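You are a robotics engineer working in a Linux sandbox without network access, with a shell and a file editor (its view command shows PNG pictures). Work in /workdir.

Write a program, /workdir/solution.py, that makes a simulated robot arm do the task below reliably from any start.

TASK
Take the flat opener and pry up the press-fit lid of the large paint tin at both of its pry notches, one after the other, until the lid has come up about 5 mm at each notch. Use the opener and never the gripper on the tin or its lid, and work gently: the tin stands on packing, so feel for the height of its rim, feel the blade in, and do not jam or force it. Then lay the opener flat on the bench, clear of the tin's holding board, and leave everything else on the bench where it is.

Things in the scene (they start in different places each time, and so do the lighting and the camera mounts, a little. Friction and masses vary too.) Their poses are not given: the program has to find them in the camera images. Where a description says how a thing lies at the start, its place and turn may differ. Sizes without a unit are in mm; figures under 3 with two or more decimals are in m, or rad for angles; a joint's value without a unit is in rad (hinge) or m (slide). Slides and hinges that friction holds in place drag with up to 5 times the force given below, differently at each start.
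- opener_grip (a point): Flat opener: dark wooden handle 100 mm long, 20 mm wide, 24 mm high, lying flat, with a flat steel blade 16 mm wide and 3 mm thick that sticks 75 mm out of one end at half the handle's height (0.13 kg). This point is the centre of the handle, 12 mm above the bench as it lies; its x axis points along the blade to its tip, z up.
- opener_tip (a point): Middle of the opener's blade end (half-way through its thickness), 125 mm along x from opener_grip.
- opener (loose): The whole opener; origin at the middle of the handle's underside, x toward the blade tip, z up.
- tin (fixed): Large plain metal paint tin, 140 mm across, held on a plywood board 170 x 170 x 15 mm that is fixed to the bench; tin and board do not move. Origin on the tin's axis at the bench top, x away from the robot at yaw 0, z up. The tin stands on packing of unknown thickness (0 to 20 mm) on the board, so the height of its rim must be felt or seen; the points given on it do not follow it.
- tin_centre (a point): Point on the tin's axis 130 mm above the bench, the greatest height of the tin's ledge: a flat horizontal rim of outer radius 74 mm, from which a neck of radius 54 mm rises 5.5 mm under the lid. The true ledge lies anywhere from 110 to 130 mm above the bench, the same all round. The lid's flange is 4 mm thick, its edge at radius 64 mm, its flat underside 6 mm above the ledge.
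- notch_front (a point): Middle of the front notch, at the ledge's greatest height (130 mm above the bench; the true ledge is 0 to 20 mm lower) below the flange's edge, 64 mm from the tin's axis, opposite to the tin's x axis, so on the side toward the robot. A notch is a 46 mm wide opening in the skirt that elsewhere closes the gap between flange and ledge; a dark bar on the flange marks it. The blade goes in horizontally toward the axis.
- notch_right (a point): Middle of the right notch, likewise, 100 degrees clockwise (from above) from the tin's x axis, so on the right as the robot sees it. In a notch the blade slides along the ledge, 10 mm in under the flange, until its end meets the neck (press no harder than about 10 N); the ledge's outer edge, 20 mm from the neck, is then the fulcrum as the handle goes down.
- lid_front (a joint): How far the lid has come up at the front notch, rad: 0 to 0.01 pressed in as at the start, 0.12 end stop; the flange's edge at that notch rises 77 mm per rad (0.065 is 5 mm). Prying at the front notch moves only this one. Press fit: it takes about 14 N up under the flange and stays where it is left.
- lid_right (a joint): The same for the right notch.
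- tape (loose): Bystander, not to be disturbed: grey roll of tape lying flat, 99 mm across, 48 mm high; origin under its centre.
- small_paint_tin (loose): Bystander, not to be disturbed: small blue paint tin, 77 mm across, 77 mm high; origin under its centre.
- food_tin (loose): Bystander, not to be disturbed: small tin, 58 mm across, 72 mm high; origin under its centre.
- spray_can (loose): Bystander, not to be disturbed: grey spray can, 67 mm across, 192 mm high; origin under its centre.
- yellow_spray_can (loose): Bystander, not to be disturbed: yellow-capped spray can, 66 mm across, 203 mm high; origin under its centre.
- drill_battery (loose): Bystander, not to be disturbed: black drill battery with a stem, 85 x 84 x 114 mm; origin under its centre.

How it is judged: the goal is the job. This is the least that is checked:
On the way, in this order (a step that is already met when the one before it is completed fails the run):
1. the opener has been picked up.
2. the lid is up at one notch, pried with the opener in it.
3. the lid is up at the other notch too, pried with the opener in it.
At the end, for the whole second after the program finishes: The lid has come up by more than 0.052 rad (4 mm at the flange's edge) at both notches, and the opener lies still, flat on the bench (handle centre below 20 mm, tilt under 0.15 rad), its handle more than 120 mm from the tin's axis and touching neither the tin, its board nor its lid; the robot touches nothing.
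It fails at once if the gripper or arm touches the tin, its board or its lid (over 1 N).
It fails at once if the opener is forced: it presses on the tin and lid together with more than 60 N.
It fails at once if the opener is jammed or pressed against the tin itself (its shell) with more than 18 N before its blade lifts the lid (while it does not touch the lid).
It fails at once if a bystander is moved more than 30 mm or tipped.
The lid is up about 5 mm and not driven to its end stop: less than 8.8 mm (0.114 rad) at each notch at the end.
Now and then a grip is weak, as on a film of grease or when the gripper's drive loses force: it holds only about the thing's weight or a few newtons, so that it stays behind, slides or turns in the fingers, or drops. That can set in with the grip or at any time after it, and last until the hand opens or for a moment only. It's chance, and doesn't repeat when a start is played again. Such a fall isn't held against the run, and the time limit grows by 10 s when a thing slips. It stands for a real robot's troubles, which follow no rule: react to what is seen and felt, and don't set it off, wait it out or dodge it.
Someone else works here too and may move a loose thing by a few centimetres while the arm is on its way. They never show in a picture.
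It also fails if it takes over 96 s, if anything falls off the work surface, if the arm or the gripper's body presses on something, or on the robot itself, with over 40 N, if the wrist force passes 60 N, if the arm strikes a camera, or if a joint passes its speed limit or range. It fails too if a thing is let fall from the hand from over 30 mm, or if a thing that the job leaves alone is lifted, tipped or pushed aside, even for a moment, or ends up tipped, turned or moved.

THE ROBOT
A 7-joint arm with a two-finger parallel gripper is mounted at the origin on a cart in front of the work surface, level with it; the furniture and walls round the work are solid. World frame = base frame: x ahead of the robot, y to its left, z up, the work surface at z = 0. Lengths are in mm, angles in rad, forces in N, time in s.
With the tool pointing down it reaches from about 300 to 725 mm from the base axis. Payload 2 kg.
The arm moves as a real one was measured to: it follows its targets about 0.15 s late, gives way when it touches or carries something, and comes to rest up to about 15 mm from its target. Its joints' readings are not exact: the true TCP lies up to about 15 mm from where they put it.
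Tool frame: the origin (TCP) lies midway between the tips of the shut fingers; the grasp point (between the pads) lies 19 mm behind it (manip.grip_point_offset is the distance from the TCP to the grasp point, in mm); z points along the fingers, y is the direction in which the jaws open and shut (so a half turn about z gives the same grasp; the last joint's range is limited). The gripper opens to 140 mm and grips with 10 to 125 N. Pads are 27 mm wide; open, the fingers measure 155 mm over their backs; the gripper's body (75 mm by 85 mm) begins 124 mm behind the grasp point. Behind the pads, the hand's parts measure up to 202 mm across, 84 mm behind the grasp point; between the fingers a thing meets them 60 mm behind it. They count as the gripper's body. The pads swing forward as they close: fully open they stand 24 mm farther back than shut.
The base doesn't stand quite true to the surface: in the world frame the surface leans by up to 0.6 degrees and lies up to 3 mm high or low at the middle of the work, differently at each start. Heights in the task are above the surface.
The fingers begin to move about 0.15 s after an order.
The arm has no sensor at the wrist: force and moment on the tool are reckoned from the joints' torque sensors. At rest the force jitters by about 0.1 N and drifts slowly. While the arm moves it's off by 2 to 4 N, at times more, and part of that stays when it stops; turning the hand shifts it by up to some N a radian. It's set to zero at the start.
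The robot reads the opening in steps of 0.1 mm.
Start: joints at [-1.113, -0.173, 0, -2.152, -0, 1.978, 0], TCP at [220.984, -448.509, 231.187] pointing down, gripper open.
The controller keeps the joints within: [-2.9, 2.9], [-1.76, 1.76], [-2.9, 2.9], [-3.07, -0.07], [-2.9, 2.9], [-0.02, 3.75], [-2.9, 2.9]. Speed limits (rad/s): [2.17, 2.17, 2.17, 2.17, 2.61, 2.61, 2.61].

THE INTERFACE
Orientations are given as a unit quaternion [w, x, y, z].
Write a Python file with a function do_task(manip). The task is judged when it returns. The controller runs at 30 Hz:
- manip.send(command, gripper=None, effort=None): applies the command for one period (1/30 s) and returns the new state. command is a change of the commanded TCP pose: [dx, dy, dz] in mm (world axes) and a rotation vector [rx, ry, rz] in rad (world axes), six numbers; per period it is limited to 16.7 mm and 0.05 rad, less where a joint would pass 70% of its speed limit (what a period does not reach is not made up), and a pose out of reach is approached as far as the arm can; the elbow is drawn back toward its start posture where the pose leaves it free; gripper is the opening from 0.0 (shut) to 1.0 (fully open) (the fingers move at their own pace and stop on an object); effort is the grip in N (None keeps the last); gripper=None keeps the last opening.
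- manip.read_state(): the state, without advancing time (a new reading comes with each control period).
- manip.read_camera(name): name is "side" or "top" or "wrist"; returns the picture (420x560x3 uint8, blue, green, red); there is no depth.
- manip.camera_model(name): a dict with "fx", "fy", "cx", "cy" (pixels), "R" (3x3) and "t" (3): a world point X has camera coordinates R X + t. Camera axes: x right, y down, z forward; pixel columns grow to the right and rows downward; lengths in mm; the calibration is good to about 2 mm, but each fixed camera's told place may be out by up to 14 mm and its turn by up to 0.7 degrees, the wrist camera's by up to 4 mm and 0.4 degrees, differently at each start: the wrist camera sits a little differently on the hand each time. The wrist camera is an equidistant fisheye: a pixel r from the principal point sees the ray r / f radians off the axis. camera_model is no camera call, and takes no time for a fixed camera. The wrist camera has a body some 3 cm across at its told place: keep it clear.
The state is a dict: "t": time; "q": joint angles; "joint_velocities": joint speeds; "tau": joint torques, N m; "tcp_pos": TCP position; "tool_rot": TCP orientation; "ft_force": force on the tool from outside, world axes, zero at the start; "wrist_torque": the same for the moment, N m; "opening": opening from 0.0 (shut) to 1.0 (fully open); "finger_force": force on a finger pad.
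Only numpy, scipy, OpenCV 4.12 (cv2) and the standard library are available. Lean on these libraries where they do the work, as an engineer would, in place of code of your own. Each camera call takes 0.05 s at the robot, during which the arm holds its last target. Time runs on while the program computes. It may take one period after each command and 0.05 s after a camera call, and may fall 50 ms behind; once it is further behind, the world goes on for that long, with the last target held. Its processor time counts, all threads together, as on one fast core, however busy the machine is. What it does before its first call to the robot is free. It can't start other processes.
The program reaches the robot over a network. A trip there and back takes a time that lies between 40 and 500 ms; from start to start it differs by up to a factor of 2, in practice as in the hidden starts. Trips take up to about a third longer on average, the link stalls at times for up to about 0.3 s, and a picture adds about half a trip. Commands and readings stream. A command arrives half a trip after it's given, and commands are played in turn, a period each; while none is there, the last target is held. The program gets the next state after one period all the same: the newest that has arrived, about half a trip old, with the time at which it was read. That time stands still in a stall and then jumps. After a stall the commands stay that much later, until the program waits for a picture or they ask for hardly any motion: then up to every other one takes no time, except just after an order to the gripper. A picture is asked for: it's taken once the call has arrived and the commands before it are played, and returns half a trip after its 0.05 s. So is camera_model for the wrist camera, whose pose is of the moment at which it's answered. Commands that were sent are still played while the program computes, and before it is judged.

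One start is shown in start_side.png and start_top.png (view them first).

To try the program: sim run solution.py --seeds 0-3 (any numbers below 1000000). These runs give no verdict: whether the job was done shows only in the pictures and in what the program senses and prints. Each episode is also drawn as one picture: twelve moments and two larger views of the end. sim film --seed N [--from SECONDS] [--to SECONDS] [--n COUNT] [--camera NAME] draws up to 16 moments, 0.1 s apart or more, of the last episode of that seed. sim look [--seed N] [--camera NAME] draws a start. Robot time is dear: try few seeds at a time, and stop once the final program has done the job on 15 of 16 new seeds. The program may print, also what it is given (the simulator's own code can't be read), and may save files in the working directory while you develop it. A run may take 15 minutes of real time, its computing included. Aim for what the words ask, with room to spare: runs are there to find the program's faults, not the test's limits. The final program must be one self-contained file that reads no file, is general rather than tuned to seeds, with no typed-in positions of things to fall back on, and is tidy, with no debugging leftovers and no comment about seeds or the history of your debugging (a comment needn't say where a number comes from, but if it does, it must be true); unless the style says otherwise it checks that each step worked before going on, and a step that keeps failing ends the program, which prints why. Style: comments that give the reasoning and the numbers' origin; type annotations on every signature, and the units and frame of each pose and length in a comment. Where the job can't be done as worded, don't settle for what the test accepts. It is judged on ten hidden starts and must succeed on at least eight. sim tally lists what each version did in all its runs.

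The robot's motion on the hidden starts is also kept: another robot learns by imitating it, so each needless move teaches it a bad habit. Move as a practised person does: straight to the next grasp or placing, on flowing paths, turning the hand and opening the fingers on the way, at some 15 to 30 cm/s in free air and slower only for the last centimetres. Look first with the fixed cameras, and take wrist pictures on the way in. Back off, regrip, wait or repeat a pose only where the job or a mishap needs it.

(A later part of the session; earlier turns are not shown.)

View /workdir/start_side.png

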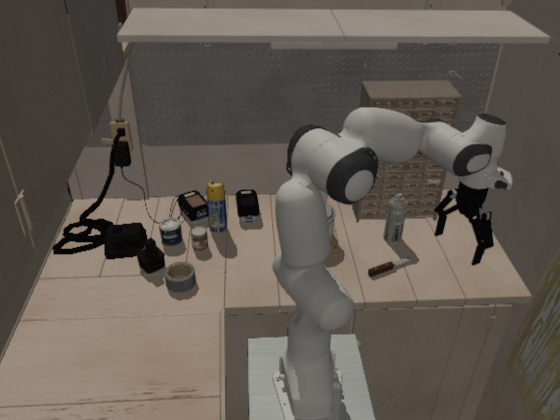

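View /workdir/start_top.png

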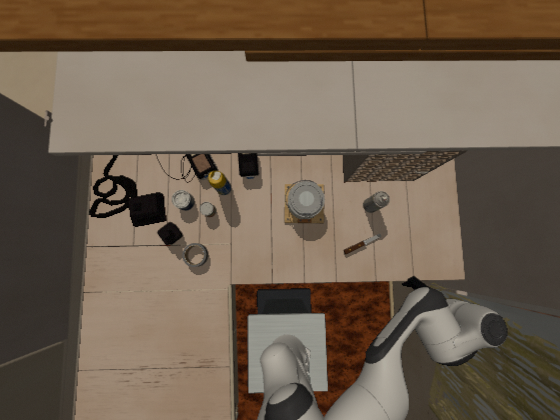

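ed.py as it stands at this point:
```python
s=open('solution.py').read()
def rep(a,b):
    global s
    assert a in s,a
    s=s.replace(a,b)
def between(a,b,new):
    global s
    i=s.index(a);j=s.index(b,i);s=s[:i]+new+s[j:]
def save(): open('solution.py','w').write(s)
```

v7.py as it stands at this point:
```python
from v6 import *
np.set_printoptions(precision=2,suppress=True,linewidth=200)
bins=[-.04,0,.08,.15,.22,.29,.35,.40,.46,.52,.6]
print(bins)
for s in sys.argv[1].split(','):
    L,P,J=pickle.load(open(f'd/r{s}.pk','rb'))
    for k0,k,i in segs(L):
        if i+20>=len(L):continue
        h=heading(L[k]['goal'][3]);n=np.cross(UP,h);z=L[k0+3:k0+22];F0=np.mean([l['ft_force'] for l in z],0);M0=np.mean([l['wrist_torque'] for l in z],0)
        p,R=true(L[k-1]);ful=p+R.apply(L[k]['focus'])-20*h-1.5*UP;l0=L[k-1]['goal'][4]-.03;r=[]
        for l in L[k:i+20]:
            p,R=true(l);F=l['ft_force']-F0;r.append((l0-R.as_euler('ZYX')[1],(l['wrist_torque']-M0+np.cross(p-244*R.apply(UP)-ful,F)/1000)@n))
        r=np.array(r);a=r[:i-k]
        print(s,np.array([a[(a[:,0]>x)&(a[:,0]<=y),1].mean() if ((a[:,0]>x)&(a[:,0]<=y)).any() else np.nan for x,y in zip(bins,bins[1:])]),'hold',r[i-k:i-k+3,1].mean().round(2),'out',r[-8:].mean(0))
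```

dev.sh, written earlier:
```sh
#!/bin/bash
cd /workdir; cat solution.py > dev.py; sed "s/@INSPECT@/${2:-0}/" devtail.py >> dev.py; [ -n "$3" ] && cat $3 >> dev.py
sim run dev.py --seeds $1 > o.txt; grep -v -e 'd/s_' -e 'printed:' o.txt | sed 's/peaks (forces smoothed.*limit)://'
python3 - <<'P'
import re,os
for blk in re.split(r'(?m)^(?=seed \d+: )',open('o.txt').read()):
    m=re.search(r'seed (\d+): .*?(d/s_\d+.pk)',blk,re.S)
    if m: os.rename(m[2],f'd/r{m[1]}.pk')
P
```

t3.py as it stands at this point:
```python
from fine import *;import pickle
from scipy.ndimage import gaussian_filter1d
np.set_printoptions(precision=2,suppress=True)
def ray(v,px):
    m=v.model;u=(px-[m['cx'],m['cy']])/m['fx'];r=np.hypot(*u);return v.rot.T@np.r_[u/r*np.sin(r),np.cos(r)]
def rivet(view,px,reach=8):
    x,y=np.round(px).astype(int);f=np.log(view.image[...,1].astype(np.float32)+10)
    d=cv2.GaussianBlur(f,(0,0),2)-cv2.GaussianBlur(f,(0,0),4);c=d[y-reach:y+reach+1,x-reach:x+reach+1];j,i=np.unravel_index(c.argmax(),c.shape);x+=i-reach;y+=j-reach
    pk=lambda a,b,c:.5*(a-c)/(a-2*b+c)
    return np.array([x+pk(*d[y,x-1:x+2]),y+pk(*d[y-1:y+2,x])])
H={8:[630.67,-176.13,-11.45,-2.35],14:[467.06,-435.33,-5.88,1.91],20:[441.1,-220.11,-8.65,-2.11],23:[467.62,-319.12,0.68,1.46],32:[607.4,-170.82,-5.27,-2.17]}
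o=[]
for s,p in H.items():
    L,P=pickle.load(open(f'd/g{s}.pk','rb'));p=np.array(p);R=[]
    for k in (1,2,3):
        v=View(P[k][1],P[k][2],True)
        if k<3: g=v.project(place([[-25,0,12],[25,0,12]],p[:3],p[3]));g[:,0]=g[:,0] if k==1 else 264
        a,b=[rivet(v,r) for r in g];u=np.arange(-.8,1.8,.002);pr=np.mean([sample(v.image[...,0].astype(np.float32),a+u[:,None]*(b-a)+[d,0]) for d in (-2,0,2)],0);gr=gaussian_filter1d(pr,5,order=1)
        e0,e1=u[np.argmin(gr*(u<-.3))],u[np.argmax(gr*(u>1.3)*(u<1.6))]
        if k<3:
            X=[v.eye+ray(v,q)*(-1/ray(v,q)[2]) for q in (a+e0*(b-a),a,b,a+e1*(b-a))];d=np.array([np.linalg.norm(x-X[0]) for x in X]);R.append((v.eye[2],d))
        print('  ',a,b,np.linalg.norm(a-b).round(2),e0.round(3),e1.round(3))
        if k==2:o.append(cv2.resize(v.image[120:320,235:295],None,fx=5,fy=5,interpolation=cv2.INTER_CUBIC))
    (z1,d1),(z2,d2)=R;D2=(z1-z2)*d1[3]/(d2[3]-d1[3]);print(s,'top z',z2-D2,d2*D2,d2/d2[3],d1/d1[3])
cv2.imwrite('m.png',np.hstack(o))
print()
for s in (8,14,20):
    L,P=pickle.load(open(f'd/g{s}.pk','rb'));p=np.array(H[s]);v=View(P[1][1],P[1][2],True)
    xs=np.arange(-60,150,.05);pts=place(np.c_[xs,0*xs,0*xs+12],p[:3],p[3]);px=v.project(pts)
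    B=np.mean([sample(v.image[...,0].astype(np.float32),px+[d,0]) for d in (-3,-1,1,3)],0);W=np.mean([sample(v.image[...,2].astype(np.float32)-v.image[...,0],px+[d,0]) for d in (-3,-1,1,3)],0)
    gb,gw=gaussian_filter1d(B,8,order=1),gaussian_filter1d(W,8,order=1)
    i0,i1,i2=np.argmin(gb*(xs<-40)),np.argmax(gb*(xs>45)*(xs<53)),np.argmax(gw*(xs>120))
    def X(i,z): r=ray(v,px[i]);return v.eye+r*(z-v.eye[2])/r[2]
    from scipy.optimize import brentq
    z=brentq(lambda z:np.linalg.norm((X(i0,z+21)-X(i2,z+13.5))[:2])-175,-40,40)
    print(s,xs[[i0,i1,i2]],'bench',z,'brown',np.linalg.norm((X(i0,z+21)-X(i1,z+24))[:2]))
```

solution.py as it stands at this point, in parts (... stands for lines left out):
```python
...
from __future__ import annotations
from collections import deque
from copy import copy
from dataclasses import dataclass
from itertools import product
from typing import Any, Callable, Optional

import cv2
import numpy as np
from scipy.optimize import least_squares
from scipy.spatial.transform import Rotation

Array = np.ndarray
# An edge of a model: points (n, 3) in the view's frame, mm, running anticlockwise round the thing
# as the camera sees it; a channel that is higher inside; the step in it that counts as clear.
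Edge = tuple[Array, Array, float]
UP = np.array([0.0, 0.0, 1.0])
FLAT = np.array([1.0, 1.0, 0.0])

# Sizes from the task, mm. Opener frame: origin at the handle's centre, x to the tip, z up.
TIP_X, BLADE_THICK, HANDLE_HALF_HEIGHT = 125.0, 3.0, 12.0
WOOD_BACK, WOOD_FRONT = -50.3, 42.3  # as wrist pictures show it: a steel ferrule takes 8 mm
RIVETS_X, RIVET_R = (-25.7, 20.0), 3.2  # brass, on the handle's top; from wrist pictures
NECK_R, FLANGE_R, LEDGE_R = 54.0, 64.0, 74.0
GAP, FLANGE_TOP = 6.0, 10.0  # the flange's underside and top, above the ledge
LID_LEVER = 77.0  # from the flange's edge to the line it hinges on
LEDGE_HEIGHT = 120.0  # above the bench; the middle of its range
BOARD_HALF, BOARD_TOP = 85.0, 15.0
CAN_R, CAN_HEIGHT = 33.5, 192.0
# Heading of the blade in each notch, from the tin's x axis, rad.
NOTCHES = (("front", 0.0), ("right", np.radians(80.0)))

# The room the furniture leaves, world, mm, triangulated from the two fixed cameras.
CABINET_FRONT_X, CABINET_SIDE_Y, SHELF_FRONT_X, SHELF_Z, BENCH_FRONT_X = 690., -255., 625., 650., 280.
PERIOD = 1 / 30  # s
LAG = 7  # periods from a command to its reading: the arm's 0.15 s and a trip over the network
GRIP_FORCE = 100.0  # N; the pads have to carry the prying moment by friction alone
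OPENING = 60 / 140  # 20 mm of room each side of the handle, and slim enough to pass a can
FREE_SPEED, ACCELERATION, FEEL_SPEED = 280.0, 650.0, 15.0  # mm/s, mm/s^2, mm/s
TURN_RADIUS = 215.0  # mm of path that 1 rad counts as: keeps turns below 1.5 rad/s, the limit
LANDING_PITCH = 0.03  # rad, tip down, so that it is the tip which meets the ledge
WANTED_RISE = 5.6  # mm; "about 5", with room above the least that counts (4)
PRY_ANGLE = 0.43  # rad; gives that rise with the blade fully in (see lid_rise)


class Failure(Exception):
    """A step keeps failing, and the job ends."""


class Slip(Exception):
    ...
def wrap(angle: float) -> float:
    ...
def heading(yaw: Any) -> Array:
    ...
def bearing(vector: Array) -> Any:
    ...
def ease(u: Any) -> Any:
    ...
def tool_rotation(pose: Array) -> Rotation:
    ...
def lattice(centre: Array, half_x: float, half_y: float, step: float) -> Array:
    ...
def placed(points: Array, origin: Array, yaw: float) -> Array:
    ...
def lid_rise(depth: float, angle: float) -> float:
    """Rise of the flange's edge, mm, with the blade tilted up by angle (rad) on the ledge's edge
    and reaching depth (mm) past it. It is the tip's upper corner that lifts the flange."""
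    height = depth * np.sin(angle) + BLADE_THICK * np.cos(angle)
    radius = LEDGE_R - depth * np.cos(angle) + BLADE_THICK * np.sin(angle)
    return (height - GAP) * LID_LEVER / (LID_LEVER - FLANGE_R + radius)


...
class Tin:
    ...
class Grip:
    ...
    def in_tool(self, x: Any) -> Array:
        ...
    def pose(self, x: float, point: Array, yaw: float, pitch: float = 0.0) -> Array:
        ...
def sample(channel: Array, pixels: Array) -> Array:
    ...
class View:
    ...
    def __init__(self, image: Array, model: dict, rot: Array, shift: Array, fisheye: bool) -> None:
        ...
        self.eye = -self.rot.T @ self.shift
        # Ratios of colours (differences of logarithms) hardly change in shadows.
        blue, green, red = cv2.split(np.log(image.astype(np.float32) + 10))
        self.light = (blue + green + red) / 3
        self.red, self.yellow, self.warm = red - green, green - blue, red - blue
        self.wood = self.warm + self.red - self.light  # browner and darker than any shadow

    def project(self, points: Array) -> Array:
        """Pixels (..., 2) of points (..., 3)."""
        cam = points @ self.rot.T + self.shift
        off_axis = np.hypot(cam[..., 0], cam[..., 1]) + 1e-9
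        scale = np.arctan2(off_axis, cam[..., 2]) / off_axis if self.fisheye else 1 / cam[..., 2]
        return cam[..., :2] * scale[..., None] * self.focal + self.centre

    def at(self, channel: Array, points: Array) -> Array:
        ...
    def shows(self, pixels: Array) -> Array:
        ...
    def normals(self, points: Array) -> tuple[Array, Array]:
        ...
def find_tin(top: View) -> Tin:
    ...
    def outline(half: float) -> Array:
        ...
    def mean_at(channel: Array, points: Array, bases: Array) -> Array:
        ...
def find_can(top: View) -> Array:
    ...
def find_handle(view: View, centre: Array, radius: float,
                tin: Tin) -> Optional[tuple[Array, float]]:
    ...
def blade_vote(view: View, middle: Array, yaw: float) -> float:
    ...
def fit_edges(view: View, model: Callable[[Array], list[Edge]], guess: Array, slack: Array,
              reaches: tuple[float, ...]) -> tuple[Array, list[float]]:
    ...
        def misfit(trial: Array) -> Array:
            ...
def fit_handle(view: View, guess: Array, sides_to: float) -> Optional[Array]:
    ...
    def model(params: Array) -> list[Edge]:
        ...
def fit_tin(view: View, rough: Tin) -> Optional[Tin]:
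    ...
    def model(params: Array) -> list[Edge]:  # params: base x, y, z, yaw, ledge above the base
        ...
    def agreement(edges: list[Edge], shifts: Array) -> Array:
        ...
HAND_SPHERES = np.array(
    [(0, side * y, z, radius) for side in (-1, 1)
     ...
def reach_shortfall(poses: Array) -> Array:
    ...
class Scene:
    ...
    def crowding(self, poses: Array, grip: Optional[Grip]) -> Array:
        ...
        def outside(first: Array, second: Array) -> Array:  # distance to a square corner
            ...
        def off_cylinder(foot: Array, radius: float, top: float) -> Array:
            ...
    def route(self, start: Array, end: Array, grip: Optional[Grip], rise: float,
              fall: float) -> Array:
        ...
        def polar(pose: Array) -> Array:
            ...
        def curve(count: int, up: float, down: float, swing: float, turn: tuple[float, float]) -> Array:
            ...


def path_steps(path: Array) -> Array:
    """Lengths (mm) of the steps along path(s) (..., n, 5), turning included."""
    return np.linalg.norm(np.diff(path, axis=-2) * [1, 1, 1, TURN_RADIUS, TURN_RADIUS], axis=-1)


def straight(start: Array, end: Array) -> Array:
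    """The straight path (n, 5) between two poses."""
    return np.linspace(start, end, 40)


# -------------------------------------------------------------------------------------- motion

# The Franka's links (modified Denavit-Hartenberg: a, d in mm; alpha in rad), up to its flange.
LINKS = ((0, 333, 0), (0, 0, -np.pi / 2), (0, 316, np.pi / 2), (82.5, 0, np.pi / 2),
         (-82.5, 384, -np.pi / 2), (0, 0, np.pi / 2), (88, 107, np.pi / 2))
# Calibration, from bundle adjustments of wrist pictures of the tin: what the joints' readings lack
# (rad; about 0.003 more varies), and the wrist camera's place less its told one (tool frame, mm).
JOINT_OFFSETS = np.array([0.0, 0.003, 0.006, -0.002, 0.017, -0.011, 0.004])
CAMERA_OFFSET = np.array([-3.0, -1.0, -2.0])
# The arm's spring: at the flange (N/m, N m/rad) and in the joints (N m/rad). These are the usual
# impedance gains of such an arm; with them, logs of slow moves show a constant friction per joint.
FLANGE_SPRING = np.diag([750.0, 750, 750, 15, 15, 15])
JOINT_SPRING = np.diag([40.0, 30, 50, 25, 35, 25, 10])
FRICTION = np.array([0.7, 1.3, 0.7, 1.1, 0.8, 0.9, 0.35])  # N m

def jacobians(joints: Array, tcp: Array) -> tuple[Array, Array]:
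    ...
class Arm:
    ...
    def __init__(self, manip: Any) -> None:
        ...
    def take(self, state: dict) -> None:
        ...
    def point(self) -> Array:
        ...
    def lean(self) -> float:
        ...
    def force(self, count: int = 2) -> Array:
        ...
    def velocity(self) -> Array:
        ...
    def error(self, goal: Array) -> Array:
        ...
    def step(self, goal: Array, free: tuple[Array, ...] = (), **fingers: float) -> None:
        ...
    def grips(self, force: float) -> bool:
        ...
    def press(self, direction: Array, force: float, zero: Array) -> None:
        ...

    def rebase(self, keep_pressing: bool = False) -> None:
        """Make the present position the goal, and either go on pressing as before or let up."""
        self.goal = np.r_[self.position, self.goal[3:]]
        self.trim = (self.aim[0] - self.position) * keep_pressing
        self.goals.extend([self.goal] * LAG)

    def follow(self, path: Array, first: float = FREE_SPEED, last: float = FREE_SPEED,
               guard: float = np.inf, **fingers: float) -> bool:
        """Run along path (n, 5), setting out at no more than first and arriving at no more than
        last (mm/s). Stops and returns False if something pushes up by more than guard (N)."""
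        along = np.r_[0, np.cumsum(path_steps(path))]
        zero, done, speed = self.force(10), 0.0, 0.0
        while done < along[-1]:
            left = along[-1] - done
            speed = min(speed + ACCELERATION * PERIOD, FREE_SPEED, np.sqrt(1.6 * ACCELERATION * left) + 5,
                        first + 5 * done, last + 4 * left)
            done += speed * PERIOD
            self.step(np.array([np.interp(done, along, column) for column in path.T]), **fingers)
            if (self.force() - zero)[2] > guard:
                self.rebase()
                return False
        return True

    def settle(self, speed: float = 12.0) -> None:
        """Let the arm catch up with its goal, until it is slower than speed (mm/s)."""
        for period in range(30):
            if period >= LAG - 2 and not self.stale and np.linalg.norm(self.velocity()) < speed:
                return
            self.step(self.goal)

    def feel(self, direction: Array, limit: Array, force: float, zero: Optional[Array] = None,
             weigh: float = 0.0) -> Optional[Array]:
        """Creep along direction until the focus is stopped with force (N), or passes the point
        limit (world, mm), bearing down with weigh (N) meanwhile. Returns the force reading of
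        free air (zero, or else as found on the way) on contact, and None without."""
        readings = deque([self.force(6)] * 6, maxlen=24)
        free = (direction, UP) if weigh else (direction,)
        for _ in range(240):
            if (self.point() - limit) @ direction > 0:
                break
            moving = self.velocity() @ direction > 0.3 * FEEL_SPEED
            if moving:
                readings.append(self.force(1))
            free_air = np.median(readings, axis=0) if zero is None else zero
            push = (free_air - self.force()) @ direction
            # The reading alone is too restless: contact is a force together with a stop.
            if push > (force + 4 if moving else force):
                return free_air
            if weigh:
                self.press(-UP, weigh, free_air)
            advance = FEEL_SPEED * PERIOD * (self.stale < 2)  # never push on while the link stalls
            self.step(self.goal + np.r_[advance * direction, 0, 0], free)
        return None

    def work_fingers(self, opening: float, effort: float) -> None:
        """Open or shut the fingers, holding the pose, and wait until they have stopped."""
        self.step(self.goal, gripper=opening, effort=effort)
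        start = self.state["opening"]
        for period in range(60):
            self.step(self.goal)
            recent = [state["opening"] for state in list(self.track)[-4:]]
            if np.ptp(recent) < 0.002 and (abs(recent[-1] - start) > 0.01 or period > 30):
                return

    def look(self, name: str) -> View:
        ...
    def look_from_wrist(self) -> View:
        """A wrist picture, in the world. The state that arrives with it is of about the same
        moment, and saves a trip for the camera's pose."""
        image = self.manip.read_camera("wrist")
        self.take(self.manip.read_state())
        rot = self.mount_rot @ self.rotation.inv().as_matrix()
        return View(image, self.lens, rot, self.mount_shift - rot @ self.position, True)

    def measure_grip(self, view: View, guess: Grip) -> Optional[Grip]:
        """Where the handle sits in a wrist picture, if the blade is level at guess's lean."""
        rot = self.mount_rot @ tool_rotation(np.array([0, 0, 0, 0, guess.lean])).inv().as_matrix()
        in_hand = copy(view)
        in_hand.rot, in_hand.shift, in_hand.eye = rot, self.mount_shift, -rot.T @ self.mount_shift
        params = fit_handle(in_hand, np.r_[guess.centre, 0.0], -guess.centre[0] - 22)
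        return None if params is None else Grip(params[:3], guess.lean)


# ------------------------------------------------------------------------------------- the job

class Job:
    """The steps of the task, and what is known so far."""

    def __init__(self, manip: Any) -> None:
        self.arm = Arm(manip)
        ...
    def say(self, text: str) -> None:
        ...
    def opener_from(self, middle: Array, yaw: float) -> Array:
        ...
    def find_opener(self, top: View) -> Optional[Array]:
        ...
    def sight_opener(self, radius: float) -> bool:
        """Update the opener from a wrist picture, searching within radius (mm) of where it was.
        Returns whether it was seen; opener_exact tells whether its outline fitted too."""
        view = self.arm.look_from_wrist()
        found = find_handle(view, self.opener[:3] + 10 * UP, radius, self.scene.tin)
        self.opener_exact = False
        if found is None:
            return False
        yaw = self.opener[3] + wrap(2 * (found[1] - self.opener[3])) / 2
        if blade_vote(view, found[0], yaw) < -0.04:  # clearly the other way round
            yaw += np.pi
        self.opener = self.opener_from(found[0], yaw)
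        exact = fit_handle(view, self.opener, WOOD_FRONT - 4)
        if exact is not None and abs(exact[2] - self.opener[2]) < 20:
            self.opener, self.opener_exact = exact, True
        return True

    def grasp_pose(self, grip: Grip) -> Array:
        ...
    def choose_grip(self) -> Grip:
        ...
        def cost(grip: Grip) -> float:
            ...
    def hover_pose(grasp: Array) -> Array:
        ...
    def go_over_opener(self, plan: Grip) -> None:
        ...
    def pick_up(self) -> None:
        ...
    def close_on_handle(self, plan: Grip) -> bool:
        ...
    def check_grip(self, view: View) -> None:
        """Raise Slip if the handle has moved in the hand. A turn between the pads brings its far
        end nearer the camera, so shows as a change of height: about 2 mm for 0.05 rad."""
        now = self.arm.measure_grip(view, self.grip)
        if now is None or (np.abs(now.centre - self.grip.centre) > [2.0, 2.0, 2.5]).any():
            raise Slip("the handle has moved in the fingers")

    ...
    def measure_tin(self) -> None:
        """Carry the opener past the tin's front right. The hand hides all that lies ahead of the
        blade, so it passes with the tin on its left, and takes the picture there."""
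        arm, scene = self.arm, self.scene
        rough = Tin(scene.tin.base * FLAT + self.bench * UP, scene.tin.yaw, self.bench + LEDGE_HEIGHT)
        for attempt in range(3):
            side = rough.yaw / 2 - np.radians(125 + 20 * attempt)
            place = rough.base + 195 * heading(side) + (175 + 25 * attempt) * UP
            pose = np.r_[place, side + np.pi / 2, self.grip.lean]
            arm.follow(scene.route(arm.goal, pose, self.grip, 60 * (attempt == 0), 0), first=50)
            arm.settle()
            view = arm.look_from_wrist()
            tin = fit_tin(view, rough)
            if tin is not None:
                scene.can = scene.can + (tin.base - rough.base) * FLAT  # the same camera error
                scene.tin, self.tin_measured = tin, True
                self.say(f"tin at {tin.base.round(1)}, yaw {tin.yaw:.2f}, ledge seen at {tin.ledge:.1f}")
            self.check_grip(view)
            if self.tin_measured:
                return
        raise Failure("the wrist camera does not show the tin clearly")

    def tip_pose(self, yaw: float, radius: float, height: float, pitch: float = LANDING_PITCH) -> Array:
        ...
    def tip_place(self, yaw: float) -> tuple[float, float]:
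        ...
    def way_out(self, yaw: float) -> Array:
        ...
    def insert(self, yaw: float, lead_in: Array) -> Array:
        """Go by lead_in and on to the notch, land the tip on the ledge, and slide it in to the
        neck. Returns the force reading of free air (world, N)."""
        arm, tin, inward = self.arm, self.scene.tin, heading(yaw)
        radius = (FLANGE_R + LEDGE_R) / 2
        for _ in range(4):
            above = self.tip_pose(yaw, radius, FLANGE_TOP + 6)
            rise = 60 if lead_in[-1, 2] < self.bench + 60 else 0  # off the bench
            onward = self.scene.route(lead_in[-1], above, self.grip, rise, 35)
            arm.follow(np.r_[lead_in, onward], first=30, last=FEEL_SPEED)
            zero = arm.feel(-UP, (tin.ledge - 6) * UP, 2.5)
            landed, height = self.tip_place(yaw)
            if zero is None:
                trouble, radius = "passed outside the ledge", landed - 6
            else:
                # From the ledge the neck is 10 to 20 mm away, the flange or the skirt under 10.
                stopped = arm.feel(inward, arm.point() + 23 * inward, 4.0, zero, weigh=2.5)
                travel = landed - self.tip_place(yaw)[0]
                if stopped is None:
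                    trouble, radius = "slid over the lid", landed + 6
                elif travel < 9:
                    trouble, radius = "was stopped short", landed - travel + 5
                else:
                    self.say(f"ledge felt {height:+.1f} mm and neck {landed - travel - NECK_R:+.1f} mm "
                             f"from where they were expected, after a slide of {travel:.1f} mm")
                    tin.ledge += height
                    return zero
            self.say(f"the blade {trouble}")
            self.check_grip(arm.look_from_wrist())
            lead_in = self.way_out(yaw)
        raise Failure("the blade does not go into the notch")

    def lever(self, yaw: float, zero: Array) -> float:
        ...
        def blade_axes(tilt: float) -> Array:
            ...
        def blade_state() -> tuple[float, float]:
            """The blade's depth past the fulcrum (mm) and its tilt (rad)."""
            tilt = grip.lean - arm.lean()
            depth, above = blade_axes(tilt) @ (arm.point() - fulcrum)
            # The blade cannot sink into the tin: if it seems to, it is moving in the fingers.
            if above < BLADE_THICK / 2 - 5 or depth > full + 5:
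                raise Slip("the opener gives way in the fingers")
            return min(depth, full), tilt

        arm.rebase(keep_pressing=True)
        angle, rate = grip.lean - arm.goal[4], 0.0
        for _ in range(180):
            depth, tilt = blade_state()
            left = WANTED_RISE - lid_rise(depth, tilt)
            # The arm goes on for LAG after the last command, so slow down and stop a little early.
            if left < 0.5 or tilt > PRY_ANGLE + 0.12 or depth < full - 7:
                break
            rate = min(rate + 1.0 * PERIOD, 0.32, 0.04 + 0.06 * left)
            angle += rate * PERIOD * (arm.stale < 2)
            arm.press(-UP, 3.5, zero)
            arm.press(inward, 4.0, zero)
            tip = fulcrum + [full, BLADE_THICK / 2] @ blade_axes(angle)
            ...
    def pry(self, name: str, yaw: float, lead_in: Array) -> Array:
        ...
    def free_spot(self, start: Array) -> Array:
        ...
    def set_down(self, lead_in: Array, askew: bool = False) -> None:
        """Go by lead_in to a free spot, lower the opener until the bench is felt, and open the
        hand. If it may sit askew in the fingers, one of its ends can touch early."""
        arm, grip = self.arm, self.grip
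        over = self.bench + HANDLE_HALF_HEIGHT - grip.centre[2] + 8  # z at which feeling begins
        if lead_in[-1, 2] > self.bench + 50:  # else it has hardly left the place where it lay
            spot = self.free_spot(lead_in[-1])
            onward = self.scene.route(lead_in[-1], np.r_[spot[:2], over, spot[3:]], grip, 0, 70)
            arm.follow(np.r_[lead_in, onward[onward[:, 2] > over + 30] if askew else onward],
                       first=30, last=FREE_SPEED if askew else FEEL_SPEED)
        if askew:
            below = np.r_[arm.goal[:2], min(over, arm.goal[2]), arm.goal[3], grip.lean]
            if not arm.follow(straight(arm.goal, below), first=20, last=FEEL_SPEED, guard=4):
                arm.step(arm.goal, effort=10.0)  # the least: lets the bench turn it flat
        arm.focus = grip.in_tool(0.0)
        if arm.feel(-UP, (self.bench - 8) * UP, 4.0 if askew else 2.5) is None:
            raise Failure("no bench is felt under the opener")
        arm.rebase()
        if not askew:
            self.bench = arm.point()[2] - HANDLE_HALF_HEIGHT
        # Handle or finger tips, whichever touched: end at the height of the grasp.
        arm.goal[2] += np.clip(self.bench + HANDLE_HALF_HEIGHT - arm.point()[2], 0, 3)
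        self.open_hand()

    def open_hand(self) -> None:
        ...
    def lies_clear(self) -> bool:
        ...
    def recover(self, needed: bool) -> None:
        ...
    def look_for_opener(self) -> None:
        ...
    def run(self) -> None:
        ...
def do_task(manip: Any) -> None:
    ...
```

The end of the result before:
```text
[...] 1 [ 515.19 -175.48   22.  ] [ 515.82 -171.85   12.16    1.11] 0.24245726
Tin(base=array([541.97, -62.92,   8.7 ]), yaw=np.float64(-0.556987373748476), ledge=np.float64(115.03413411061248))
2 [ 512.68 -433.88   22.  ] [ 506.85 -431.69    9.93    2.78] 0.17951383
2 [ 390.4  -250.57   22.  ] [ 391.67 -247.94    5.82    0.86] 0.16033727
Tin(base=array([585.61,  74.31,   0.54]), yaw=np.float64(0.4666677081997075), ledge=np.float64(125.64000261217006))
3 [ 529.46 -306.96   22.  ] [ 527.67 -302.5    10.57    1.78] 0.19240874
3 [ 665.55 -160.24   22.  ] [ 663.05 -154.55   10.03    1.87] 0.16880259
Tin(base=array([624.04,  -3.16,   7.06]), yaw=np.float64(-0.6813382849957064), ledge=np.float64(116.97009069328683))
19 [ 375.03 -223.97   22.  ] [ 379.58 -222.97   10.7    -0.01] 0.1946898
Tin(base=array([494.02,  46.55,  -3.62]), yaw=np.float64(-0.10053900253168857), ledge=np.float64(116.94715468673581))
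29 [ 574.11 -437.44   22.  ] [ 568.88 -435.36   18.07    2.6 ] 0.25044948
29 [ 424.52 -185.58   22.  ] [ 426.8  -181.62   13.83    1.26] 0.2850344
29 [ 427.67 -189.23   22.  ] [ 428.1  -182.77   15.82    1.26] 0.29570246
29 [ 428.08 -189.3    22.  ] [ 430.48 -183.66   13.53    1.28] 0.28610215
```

```bash
cd /workdir; python3 - <<'E'
from ed import *
rep("from scipy.optimize","from scipy.ndimage import gaussian_filter1d\nfrom scipy.optimize")
rep('''    def project(self''','''    def reframed(self, rot: Array, shift: Array) -> View:
        """The same picture, for points of another frame."""
        view = copy(self)
        view.rot, view.shift, view.eye = rot, shift, -rot.T @ shift
        return view

    def project(self''')
between("    def measure_grip(","# ------------------------------------------------------------------------------------- the job",'''    def sight_fingers(self, view: View) -> None:
        """Correct the camera's mount along the tool's x by where a wrist picture shows the finger
        tips at OPENING: 27 mm wide, and swung back by 4 mm. Uncorrected, that error would count
        nearly twice at the right notch, where the hand faces the other way than it saw the tin."""
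        tips = [np.linspace([-13.5, y, -4], [-13.5, y + 4, -4], 5) for y in (-35, 31)]
        black = -view.light

        def model(shift: Array) -> list[Edge]:
            return [(tip + [shift[0], 0, 0], black, 0.5) for tip in tips]

        shift, shares = fit_edges(view.reframed(self.mount_rot, self.mount_shift), model,
                                  np.zeros(1), np.array([10.0]), (10, 3))
        if max(shares) > 0.5:
            self.mount_shift = self.mount_shift + shift[0] * self.mount_rot[:, 0]

    def measure_grip(self, view: View, guess: Grip) -> Optional[Grip]:
        """Where the handle sits in a wrist picture, if the blade is level at guess's lean."""
        rot = self.mount_rot @ tool_rotation(np.array([0, 0, 0, 0, guess.lean])).inv().as_matrix()
        params = fit_handle(view.reframed(rot, self.mount_shift), np.r_[guess.centre, 0.0],
                            sides_to=-guess.centre[0] - 22)  # the fingers hide the rest
        return None if params is None else Grip(params[:3], guess.lean)


''')
rep("""        found = find_handle(view, self.opener[:3] + 10""","""        self.arm.sight_fingers(view)
        found = find_handle(view, self.opener[:3] + 10""")
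rep("CAMERA_OFFSET = np.array([-3.0, -1.0, -2.0])","CAMERA_OFFSET = np.array([-2.0, -1.0, -2.0])")
between("    def follow(","    def settle(",'''    def follow(self, path: Array, first: float = FREE_SPEED, last: float = FREE_SPEED,
               guard: float = np.inf, **fingers: float) -> bool:
        """Run along path (n, 5), setting out at no more than first and arriving at no more than
        last (mm/s). Stops and returns False if something pushes up by more than guard (N)."""
        zero = self.force(10)
        for pose in timed(path, first, last):
            self.step(pose, **fingers)
            if (self.force() - zero)[2] > guard:
                self.rebase()
                return False
        return True

''')
rep('''def straight(''','''def timed(path: Array, first: float, last: float) -> Array:
    """The poses, one for each period, that run along path (n, 5) from rest to rest. Corners are
    rounded and taken slowly; the speed grows from first and falls to last (mm/s) with the distance
    from either end, where there may be contact."""
    along = np.r_[0, np.cumsum(path_steps(path))]
    if along[-1] < 1:
        return path[-1:]
    marks = np.linspace(0, along[-1], int(along[-1] / 2) + 3)
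    spacing = marks[1]
    even = np.stack([np.interp(marks, along, column) for column in path.T], 1)
    # Mirroring the path at its ends keeps them in place through the smoothing.
    mirrored = np.pad(even, ((12, 12), (0, 0)), mode="reflect", reflect_type="odd")
    even = gaussian_filter1d(mirrored, 2.5, axis=0)[12:-12]
    bend = np.r_[0, path_steps(np.diff(even, axis=0)), 0] / spacing ** 2
    speeds = np.min([np.sqrt(ACCELERATION / (bend + 1e-9)), first + 5 * marks,
                     last + 4 * marks[::-1]], axis=0).clip(None, FREE_SPEED)
    speeds[[0, -1]] = FEEL_SPEED
    gain = 2 * ACCELERATION * marks  # of the speed's square, at the greatest acceleration
    squares = np.minimum(np.minimum.accumulate(speeds ** 2 - gain) + gain,
                         np.minimum.accumulate((speeds ** 2 + gain)[::-1])[::-1] - gain)
    speeds = np.sqrt(squares)
    times = np.r_[0, np.cumsum(2 * spacing / (speeds[1:] + speeds[:-1]))]
    ticks = np.linspace(0, times[-1], int(times[-1] / PERIOD) + 2)[1:]
    return np.stack([np.interp(ticks, times, column) for column in even.T], 1)


def straight(''')
between("        readings = deque(","    def work_fingers(",'''        readings = deque([self.force(1)], maxlen=24)
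        free = (direction, UP) if weigh else (direction,)
        for period in range(240):
            if (self.point() - limit) @ direction > 0:
                break
            # The reading alone is too restless: contact is a force together with a stop. At first
            # the arm may stand still anyway, until the commands have overcome its friction.
            stopped = period > LAG + 4 and self.velocity() @ direction < 0.3 * FEEL_SPEED
            if not stopped:
                readings.append(self.force(1))
            free_air = np.median(readings, axis=0) if zero is None else zero
            if (free_air - self.force(3)) @ direction > (force if stopped else force + 4):
                return free_air
            if weigh:
                self.press(-UP, weigh, free_air)
            advance = FEEL_SPEED * PERIOD * (self.stale < 2)  # never push on while the link stalls
            self.step(self.goal + np.r_[advance * direction, 0, 0], free)
        return None

''')
rep("""        # Handle or finger tips, whichever touched: end at the height of the grasp.
        arm.goal[2] += np.clip(self.bench + HANDLE_HALF_HEIGHT - arm.point()[2], 0, 3)
""","")
rep("PRY_ANGLE = 0.43","PRY_ANGLE = 0.52")
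rep("LID_LEVER = 77.0  # from the flange's edge to the line it hinges on\n","LID_LEVER = 77.0  # from the flange's edge to the line it hinges on\nGIVE = 1.5  # by which the rise falls short of rigid geometry; measured by touch and in pictures\n")
rep("(LID_LEVER - FLANGE_R + radius)","(LID_LEVER - FLANGE_R + radius) - GIVE")
rep("""            arm.press(-UP, 3.5, zero)
            arm.press(inward, 4.0, zero)
""","""            # Once the lid holds the blade down, any more weight would only add to the load.
            arm.press(-UP, np.interp(tilt, [0.1, 0.25], [3.0, 1.0]), zero)
            arm.press(inward, np.interp(tilt, [0.1, 0.25], [4.0, 3.0]), zero)
""")
rep("if above < BLADE_THICK / 2 - 5 or depth > full + 5:","if abs(above - BLADE_THICK / 2) > 5 or depth > full + 7:")
rep("# The blade cannot sink into the tin: if it seems to, it is moving in the fingers.","# Ledge and lid hold the blade: if it seems to leave them, it moves in the fingers.")
rep("> [2.0, 2.0, 2.5]","> [2.5, 2.5, 3.0]")
rep("{tin.base.round(1)}","({tin.base[0]:.0f}, {tin.base[1]:.0f})")
rep("self.tip_pose(yaw, radius, FLANGE_TOP + 6)","self.tip_pose(yaw, radius, FLANGE_TOP + 6)")
save()
E
./dev.sh 4,5,6,7 1; python3 gt.py 4,5,6,7; python3 v7.py 4,5,6,7; python3 v6.py 4,5,6,7
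```

View /workdir/m.png

```text
seed 4: ran (31.71 s, 0.25 s of it while the program computed)
   {'wrist_N': 8.9, 'joint_speed': 0.49}
            grip [ 0.43 -0.08 -1.29]
      5.0 s  opener grasped, hand leaning 0.21 rad
      7.5 s  tin at (640, 13), yaw -0.48, ledge seen at 128.8
            grip [-0.03 -0.   -0.05]
     12.6 s  ledge felt -1.7 mm and neck -1.1 mm from where they were expected, after a slide of 15.0 mm
            grip [-0.11  0.    0.  ]
     15.1 s  front notch: lid up 5.3 mm
     20.8 s  ledge felt +0.4 mm and neck +2.4 mm from where they were expected, after a slide of 12.5 mm
            grip [-0.1   0.23  0.07]
     23.3 s  right notch: lid up 5.3 mm
     27.6 s  the opener lies on the bench: done
seed 5: ran (38.2 s, 0.42 s of it while the program computed)
   {'wrist_N': 12.81, 'joint_speed': 0.57}
            grip [3.47 0.97 0.07]
      6.2 s  opener grasped, hand leaning 0.21 rad
      8.2 s  slip: the fingers hold 18.0 mm with 42 N
            grip [ 3.73  0.16 -4.98]
     11.8 s  opener grasped, hand leaning 0.22 rad
     13.7 s  tin at (642, 80), yaw -0.09, ledge seen at 110.9
            grip [ 0.04 -0.04  0.07]
     18.3 s  ledge felt -0.8 mm and neck +0.9 mm from where they were expected, after a slide of 13.4 mm
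            grip [ 0.01 -0.    0.22]
     21.8 s  front notch: lid up 5.5 mm
     27.7 s  ledge felt -0.8 mm and neck +2.1 mm from where they were expected, after a slide of 12.9 mm
            grip [ 0.01  0.05 -0.  ]
     30.1 s  right notch: lid up 5.3 mm
     33.9 s  the opener lies on the bench: done
seed 6: ran (37.58 s, 0.28 s of it while the program computed)
   {'wrist_N': 8.68, 'joint_speed': 0.53}
            grip [0.78 1.31 1.04]
      5.8 s  opener grasped, hand leaning 0.29 rad
      8.9 s  tin at (545, -34), yaw 0.12, ledge seen at 129.8
            grip [-0.15 -0.12 -0.57]
     13.8 s  ledge felt -0.1 mm and neck -0.2 mm from where they were expected, after a slide of 14.5 mm
            grip [-0.19 -0.05 -0.57]
     17.7 s  front notch: lid up 4.4 mm
     23.3 s  ledge felt +0.3 mm and neck -0.1 mm from where they were expected, after a slide of 15.5 mm
            grip [-0.2  -0.05 -0.44]
     27.2 s  front notch: lid up 4.6 mm
     32.4 s  ledge felt -0.1 mm and neck -0.1 mm from where they were expected, after a slide of 14.7 mm
            grip [-0.19 -0.05 -0.56]
     36.2 s  front notch: lid up 4.5 mm
    Stopped: the lid does not come up at the front notch
seed 7: ran (34.78 s, 0.53 s of it while the program computed)
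   {'wrist_N': 8.09, 'joint_speed': 0.66}
            grip [-0.03 -0.89  1.96]
      6.0 s  opener grasped, hand leaning 0.22 rad
      8.8 s  tin at (632, 179), yaw -0.08, ledge seen at 134.3
            grip [-0.06 -0.14  0.41]
     14.3 s  ledge felt -5.1 mm and neck -0.6 mm from where they were expected, after a slide of 14.9 mm
            grip [-0.07 -0.13  0.83]
     18.0 s  front notch: lid up 6.8 mm
     23.7 s  ledge felt -0.2 mm and neck +0.8 mm from where they were expected, after a slide of 14.3 mm
            grip [-0.09  0.09  0.85]
     26.2 s  right notch: lid up 5.4 mm
     30.4 s  the opener lies on the bench: done
seed 4 drawn, picture: /workdir/pics/film_42_4.png
seed 5 drawn, picture: /workdir/pics/film_42_5.png
seed 6 drawn, picture: /workdir/pics/film_42_6.png
seed 7 drawn, picture: /workdir/pics/film_42_7.png
4 run
4  measure_tin [0.61 0.9  0.53] [0.82 0.93 0.82 1.  ] do_task [4.92 5.62 2.97] [0.85 1.   0.75 1.  ] lidN,maxF [[92.0, 11.4], [92.0, 8.8]]
5  measure_tin [ 0.78 -0.14  0.13] [0.8  0.85 0.7  1.  ] do_task [3.46 3.7  2.14] [0.82 0.85 0.75 0.97] lidN,maxF [[93.0, 10.1], [118.0, 8.2]]
6  measure_tin [0.42 0.4  0.3 ] [0.93 0.97 0.85 0.97] lidN,maxF [[123.0, 10.1], [132.0, 9.7]]
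7  measure_tin [-0.57 -0.53 -0.13] [0.78 0.88 0.82 1.  ] do_task [2.65 3.37 1.7 ] [0.7  0.97 0.85 1.  ] lidN,maxF [[90.0, 10.1], [84.0, 7.4]]
[-0.04, 0, 0.08, 0.15, 0.22, 0.29, 0.35, 0.4, 0.46, 0.52, 0.6]
4 [0.58 0.77 0.6  0.91 1.23 1.45 1.34 1.57 1.7   nan] hold 1.7 out [0.44 0.94]
4 [0.67 0.61 0.94 0.92 1.24 1.43 1.42 1.54 1.82  nan] hold 1.87 out [0.44 1.09]
5 [0.59 0.87 0.94 0.77 1.26 1.43 1.34 1.52 1.54 1.68] hold 1.57 out [0.56 1.19]
5 [0.52 0.44 1.11 1.06 1.35 1.57 1.77 2.01 2.37  nan] hold 2.04 out [0.44 1.25]
6 [0.57 0.88 1.15 1.29 1.64 1.77 1.72 1.77 2.16 2.19] hold 1.99 out [0.62 1.73]
6 [0.42 0.77 0.84 0.94 1.15 1.46 1.82 1.91 1.83 2.12] hold 2.31 out [0.63 1.43]
7 [0.39 0.66 0.65 0.81 1.13 1.19 1.28 1.4  1.31 1.55] hold 1.57 out [0.61 1.28]
7 [0.54 0.48 0.63 0.79 1.11 1.31 1.4  1.44 1.56  nan] hold 1.71 out [0.46 0.98]
D 0.30627229111497584
```

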